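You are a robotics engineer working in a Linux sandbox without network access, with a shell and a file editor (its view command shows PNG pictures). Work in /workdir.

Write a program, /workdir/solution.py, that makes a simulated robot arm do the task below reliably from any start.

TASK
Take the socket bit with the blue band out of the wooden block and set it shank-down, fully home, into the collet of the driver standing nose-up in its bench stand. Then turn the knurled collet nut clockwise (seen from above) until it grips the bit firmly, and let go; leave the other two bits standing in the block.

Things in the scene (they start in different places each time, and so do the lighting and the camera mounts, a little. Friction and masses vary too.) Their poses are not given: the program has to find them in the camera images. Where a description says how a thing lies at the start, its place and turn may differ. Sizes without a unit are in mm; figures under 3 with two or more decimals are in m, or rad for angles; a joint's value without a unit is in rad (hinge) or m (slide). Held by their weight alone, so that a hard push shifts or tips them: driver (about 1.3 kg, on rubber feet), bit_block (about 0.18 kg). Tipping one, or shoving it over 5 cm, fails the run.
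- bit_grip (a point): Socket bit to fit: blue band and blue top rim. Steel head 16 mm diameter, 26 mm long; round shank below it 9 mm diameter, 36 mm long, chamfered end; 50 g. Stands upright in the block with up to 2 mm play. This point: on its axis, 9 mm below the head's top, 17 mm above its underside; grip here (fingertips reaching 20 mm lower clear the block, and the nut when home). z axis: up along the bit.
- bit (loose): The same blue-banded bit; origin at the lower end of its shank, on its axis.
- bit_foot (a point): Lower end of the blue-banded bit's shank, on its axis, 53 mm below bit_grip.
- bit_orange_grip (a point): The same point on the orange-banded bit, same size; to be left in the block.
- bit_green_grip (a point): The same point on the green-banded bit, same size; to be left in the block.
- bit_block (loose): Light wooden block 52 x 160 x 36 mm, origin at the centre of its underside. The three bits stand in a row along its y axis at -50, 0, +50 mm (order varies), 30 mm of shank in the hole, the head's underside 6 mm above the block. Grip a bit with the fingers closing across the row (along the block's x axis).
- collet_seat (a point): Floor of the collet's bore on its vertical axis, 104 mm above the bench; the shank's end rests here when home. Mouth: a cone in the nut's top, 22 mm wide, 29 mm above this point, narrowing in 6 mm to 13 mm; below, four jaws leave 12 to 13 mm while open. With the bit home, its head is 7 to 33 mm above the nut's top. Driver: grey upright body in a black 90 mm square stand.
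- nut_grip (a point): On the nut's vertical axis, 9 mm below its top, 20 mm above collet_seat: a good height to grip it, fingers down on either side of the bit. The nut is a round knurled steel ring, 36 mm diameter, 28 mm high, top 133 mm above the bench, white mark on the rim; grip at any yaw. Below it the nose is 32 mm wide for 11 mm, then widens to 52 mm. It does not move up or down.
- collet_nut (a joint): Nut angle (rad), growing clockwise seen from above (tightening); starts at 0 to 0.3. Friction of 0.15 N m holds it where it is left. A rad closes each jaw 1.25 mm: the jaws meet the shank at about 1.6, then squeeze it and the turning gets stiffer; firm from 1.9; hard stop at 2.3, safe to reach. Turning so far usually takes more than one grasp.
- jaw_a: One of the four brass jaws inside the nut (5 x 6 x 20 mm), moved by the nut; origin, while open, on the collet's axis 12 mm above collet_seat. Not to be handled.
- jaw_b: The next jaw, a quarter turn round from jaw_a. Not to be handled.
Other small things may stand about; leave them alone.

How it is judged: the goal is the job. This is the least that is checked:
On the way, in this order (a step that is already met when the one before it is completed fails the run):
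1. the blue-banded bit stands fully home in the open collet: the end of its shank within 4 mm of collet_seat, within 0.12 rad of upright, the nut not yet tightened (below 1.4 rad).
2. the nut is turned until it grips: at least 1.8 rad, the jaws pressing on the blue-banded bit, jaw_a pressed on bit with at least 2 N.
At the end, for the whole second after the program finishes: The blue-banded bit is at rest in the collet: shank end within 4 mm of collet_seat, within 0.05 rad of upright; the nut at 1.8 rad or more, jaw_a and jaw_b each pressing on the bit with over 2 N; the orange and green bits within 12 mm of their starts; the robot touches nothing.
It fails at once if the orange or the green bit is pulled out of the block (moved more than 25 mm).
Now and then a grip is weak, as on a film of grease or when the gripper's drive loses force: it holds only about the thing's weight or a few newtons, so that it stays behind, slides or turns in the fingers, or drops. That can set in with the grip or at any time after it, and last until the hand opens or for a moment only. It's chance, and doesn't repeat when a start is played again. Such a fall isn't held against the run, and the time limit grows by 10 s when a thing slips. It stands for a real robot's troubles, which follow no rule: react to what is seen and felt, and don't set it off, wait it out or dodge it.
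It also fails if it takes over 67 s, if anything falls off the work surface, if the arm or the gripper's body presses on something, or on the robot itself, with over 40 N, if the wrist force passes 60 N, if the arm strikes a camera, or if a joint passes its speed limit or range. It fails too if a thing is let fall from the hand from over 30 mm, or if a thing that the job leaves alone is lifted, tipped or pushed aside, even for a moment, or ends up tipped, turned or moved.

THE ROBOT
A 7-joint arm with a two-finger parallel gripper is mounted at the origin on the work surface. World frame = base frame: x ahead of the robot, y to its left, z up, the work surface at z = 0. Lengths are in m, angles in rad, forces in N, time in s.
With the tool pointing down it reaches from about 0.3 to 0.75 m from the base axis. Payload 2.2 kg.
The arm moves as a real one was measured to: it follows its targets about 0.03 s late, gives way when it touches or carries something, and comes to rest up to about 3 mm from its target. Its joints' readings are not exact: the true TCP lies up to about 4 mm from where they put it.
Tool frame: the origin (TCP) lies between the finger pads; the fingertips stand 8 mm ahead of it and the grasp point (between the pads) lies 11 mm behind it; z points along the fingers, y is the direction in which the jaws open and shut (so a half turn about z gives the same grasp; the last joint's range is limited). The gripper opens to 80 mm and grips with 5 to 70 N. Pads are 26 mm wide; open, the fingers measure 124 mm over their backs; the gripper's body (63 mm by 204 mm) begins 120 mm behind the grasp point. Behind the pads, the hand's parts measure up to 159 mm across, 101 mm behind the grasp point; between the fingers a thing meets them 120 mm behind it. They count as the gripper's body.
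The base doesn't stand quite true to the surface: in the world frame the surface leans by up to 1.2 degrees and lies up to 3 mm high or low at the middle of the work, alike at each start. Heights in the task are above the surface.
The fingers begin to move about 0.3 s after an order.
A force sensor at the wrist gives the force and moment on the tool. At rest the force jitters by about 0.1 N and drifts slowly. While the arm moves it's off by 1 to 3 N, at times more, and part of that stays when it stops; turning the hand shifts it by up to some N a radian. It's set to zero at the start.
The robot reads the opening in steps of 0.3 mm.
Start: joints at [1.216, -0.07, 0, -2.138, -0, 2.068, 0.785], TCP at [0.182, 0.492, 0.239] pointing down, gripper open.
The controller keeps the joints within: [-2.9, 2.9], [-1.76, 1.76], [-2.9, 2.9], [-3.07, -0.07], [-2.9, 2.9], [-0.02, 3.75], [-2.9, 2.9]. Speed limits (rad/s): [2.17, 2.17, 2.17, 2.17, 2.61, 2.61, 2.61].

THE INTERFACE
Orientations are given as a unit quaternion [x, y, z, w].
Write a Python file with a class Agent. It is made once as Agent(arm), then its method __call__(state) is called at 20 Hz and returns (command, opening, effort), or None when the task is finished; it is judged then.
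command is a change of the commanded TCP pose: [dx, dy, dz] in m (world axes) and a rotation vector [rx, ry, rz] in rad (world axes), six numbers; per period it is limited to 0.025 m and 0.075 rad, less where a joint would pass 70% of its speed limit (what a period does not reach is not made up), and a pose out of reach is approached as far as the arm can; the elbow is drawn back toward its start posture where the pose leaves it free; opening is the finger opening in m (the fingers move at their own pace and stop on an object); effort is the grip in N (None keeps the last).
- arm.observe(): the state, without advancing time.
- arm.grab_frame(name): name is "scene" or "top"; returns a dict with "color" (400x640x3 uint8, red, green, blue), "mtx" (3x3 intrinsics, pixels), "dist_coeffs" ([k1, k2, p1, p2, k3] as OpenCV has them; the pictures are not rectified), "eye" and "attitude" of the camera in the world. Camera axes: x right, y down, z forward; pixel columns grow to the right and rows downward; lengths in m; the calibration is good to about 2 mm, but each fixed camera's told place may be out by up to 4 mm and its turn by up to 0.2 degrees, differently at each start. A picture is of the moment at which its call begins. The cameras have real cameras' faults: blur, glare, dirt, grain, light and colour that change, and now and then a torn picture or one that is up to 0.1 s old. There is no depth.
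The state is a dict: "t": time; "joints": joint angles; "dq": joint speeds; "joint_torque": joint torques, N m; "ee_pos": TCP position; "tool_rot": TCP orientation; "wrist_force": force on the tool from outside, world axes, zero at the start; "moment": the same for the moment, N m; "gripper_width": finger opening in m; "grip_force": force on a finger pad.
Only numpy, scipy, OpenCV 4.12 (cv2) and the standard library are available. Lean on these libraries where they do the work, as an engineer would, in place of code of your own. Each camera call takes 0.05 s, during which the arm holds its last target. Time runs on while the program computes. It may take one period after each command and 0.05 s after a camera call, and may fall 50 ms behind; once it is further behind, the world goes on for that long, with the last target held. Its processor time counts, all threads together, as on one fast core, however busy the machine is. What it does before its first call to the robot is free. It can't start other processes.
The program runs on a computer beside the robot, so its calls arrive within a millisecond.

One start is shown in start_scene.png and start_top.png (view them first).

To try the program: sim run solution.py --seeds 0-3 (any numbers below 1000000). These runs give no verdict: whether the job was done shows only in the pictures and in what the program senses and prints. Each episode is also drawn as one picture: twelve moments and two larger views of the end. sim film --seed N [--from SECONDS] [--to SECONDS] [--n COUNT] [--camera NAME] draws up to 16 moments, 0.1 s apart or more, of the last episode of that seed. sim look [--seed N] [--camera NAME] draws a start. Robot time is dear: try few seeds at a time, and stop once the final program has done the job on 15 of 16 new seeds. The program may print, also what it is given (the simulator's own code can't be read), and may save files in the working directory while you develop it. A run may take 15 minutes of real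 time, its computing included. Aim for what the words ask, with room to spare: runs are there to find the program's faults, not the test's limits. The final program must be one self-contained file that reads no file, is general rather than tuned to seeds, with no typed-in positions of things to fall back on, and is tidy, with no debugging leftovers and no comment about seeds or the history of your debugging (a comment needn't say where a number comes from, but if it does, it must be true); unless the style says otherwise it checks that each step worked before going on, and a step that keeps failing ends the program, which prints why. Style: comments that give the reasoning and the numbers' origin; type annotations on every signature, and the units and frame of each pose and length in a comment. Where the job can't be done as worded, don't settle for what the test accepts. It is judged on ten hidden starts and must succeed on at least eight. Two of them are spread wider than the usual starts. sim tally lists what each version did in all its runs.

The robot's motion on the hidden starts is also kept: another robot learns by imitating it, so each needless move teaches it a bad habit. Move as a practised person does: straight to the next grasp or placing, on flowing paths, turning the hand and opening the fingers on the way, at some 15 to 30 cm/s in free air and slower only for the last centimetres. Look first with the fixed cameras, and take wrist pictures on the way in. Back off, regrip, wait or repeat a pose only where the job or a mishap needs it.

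View /workdir/start_scene.png

View /workdir/start_top.png

```bash
cd /workdir; ls -la; sim --help; sim run --help; sim look --help; sim film --help; nproc; python3 -V
```

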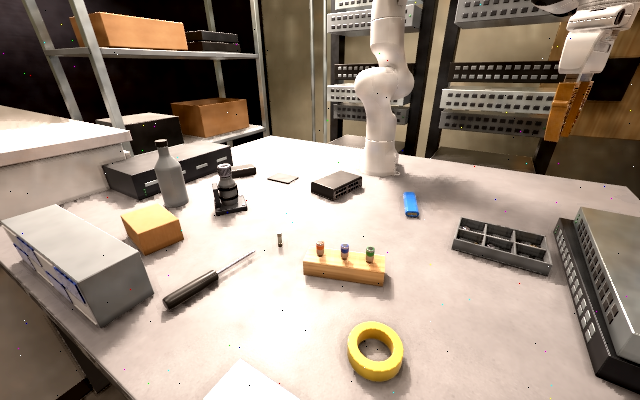

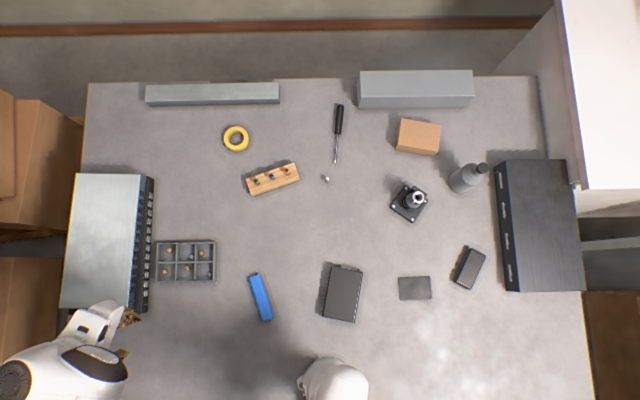

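```text
total 580
drwxr-xr-x  3 agent agent   4096 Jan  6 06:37 .
drwxr-xr-x 23 root  root    4096 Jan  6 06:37 ..
drwxr-xr-x  2 agent agent   4096 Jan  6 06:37 pics
-rw-r--r--  1 agent agent 320554 Jan  1  1970 start_scene.png
-rw-r--r--  1 agent agent 256487 Jan  1  1970 start_top.png
usage: sim [-h] {run,look,film,tally} ...

positional arguments:
  {run,look,film,tally}

options:
  -h, --help            show this help message and exit
usage: sim run [-h] [--seeds SEEDS] [--film] program

positional arguments:
  program

options:
  -h, --help     show this help message and exit
  --seeds SEEDS
  --film
usage: sim look [-h] [--seed SEED] [--camera CAMERA]

options:
  -h, --help       show this help message and exit
  --seed SEED
  --camera CAMERA
usage: sim film [-h] [--seed SEED] [--from START] [--to STOP] [--n N]
                [--camera CAMERA]

options:
  -h, --help       show this help message and exit
  --seed SEED
  --from START
  --to STOP
  --n N
  --camera CAMERA
4
Python 3.13.15
```

```bash
cd /workdir; sim look --seed 1; sim look --seed 2 --camera top; ls -la pics; sim tally; python3 -c "
import cv2,scipy,numpy;print(cv2.__version__,scipy.__version__,numpy.__version__)
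import matplotlib"
python3 -c "
import cv2
a=cv2.imread('start_scene.png');b=cv2.imread('start_top.png')
c=lambda im,x,y:cv2.resize(im[y-45:y+45,x-55:x+55],None,fx=7,fy=7,interpolation=cv2.INTER_CUBIC)
import numpy as np
cv2.imwrite('z.png',np.vstack([np.hstack([c(a,228,190),c(a,345,260)]),np.hstack([c(b,410,200),c(b,272,180)])]))"
```

View /workdir/z.png

```text
picture: /workdir/pics/look_1.png
picture: /workdir/pics/look_2.png
total 764
drwxr-xr-x 2 agent agent   4096 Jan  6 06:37 .
drwxr-xr-x 3 agent agent   4096 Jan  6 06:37 ..
-rw-r--r-- 1 agent agent 351816 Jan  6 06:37 look_1.png
-rw-r--r-- 1 agent agent 417828 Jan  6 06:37 look_2.png
no runs yet
4.12.0 1.16.1 2.3.5
Traceback (most recent call last):
  File "<string>", line 3, in <module>
    import matplotlib
ModuleNotFoundError: No module named 'matplotlib'
```

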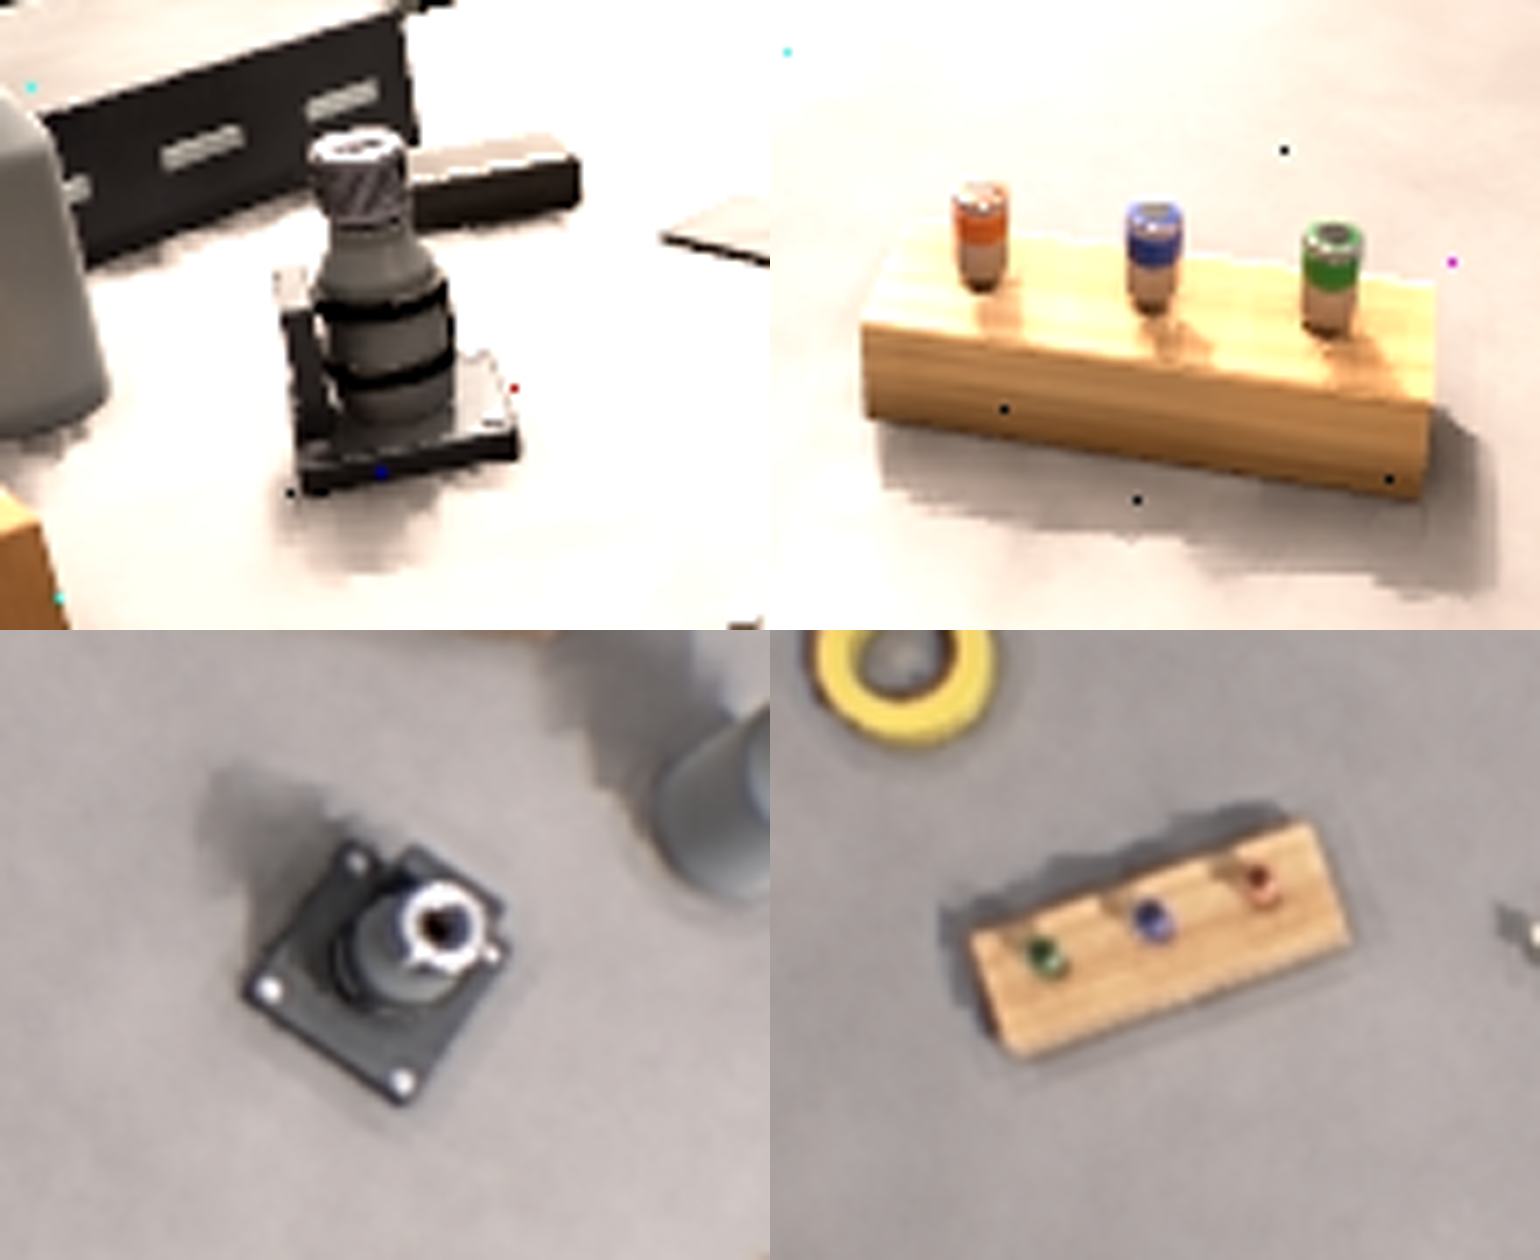

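View /workdir/pics/look_1.png

View /workdir/pics/look_2.png

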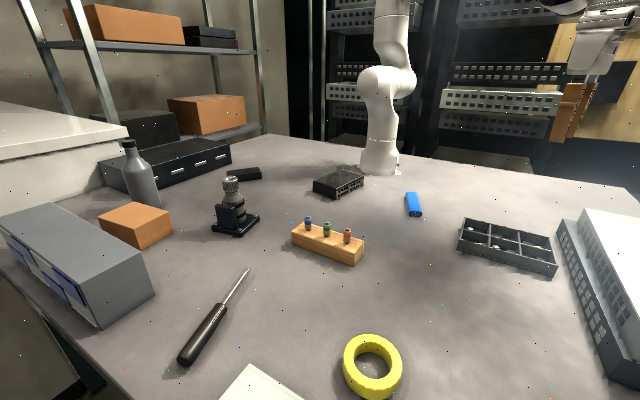

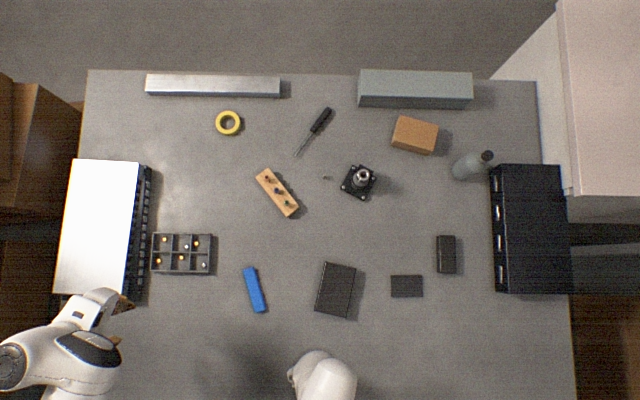

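```bash
cd /workdir; mkdir -p data; cat > cap.py <<'E'
import pickle,time,os,glob
class Agent:
    def __init__(s,arm):
        fr={'scene':[],'top':[]}
        for i in range(5):
            for n in fr: fr[n].append(arm.grab_frame(n))
        fr['state']=arm.observe()
        f=f'/workdir/data/c_{time.time():.3f}.pkl'
        pickle.dump(fr,open(f,'wb'));print(f)
        print({k:v for k,v in fr['top'][0].items() if k!='color'},{k:v for k,v in fr['scene'][0].items() if k!='color'},fr['state'])
    def __call__(s,st): return None
E
time sim run cap.py --seeds 0-1; ls data pics
```

```text
seed 0: ran (1.8 s)
  peaks (forces smoothed over 0.04 s; joint_speed as a share of its limit): {'wrist_N': 0.03, 'joint_speed': 0.0}
  printed:
    /workdir/data/c_1799217507.543.pkl
    {'mtx': array([[391.42,   0.  , 319.06],
           [  0.  , 390.97, 198.53],
           [  0.  ,   0.  ,   1.  ]]), 'dist_coeffs': array([-0.05472,  0.0615 ,  0.0004 ,  0.00075, -0.02051]), 'eye': array([0.36055554, 0.00528385, 1.22809882]), 'attitude': array([-0.70315002,  0.70726549, -0.05207286,  0.05141969])} {'mtx': array([[274.59259259,   0.        , 319.5       ],
           [  0.        , 274.59259259, 199.5       ],
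           [  0.        ,   0.        ,   1.        ]]), 'dist_coeffs': array([-0.0091,  0.0116,  0.    ,  0.    ,  0.    ]), 'eye': array([1.03076688, 0.34923807, 0.41251062]), 'attitude': array([ 0.40331061,  0.75524083, -0.45117624, -0.25177737])} {'t': 0.5, 'joints': array([ 1.21582703e+00, -7.10006883e-02, -3.83558076e-06, -2.14076374e+00,
            1.53187734e-05,  2.06800679e+00,  7.84997265e-01]), 'dq': array([ 9.08216880e-04,  3.45594067e-05,  2.08740556e-04, -2.11247893e-04,
           -2.94112831e-04,  9.45045100e-05, -1.55988430e-04]), 'joint_torque': array([ -0.32482764, -28.02622956,  -0.42480829,  23.73497688,
             0.53588299,   2.71742392,   0.090212  ]), 'ee_pos': array([0.18212079, 0.49133261, 0.23829268]), 'tool_rot': array([ 8.20843597e-01,  5.71152359e-01, -7.24728147e-04,  4.95912017e-04]), 'wrist_force': array([-0.00442397, -0.05482682,  0.00451448]), 'moment': array([0.00781672, 0.00181482, 0.00103826]), 'grip_force': 0.0, 'gripper_width': 0.080496}
seed 1: ran (1.8 s)
  peaks (forces smoothed over 0.04 s; joint_speed as a share of its limit): {'wrist_N': 0.03, 'joint_speed': 0.0}
  printed:
    /workdir/data/c_1799217505.512.pkl
    {'mtx': array([[391.42,   0.  , 319.06],
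           [  0.  , 390.97, 198.53],
           [  0.  ,   0.  ,   1.  ]]), 'dist_coeffs': array([-0.05472,  0.0615 ,  0.0004 ,  0.00075, -0.02051]), 'eye': array([0.34586018, 0.01506613, 1.25098151]), 'attitude': array([-0.69777584,  0.71212099, -0.05383388,  0.05562816])} {'mtx': array([[274.59259259,   0.        , 319.5       ],
           [  0.        , 274.59259259, 199.5       ],
           [  0.        ,   0.        ,   1.        ]]), 'dist_coeffs': array([-0.0091,  0.0116,  0.    ,  0.    ,  0.    ]), 'eye': array([1.03215473, 0.32729668, 0.37599286]), 'attitude': array([ 0.41693182,  0.73752733, -0.45771887, -0.2696567 ])} {'t': 0.5, 'joints': array([ 1.21582698e+00, -7.10062057e-02, -6.53200604e-06, -2.14076169e+00,
            1.33504315e-05,  2.06800031e+00,  7.84999308e-01]), 'dq': array([ 1.28861277e-04,  1.51639044e-05, -5.13422247e-05,  2.41546551e-04,
           -3.45972149e-04,  7.30651038e-04,  4.88490192e-04]), 'joint_torque': array([ -0.31120328, -28.05727128,  -0.41632558,  23.73004663,
             0.53990285,   2.73122827,   0.07948095]), 'ee_pos': array([0.18212233, 0.4913314 , 0.23829596]), 'tool_rot': array([ 8.20844696e-01,  5.71150781e-01, -7.23845466e-04,  4.96234192e-04]), 'wrist_force': array([ 0.08099796, -0.02543917,  0.11340421]), 'moment': array([-0.01412298,  0.00389184, -0.00204085]), 'grip_force': 0.0, 'gripper_width': 0.080496}
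2 run
data:
c_1799217505.512.pkl
c_1799217507.543.pkl

pics:
look_1.png
look_2.png

real	0m12.592s
user	0m0.037s
sys	0m0.005s
```

```bash
cd /workdir; mv data/c_1799217507.543.pkl data/s0.pkl; mv data/c_1799217505.512.pkl data/s1.pkl; sed -i '/print({k/d; s/{time.time():.3f}/{time.time():.6f}/' cap.py
cat > capn.sh <<'E'
sim run cap.py --seeds $1 > cap.log; python3 - <<'P'
import re,os
for s,f in re.findall(r'seed (\d+):.*?(/workdir/data/c_\S+)',open('cap.log').read(),re.S): os.rename(f,f'data/s{s}.pkl')
P
E
bash capn.sh 2-23; tail -3 cap.log; ls data
cat > mont.py <<'E'
import pickle,cv2,numpy as np
for n,(x0,x1,y0,y1) in (('top',(180,500,90,290)),('scene',(130,450,130,330))):
    ims=[]
    for s in range(24):
        d=pickle.load(open(f'data/s{s}.pkl','rb'))
        im=d[n][0]['color'][y0:y1,x0:x1,::-1].copy();im=cv2.resize(im,None,fx=1.5,fy=1.5);cv2.putText(im,str(s),(5,20),0,.7,(0,0,255),2);ims.append(im)
    cv2.imwrite(f'm_{n}.png',np.vstack([np.hstack(ims[i:i+4]) for i in range(0,24,4)]))
E
python3 mont.py
```

View /workdir/m_top.png

View /workdir/m_scene.png

```text
  printed:
    /workdir/data/c_1799217607.548351.pkl
22 run
s0.pkl
s1.pkl
s10.pkl
s11.pkl
s12.pkl
s13.pkl
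s14.pkl
s15.pkl
s16.pkl
s17.pkl
s18.pkl
s19.pkl
s2.pkl
s20.pkl
s21.pkl
s22.pkl
s23.pkl
s3.pkl
s4.pkl
s5.pkl
s6.pkl
s7.pkl
s8.pkl
s9.pkl
```

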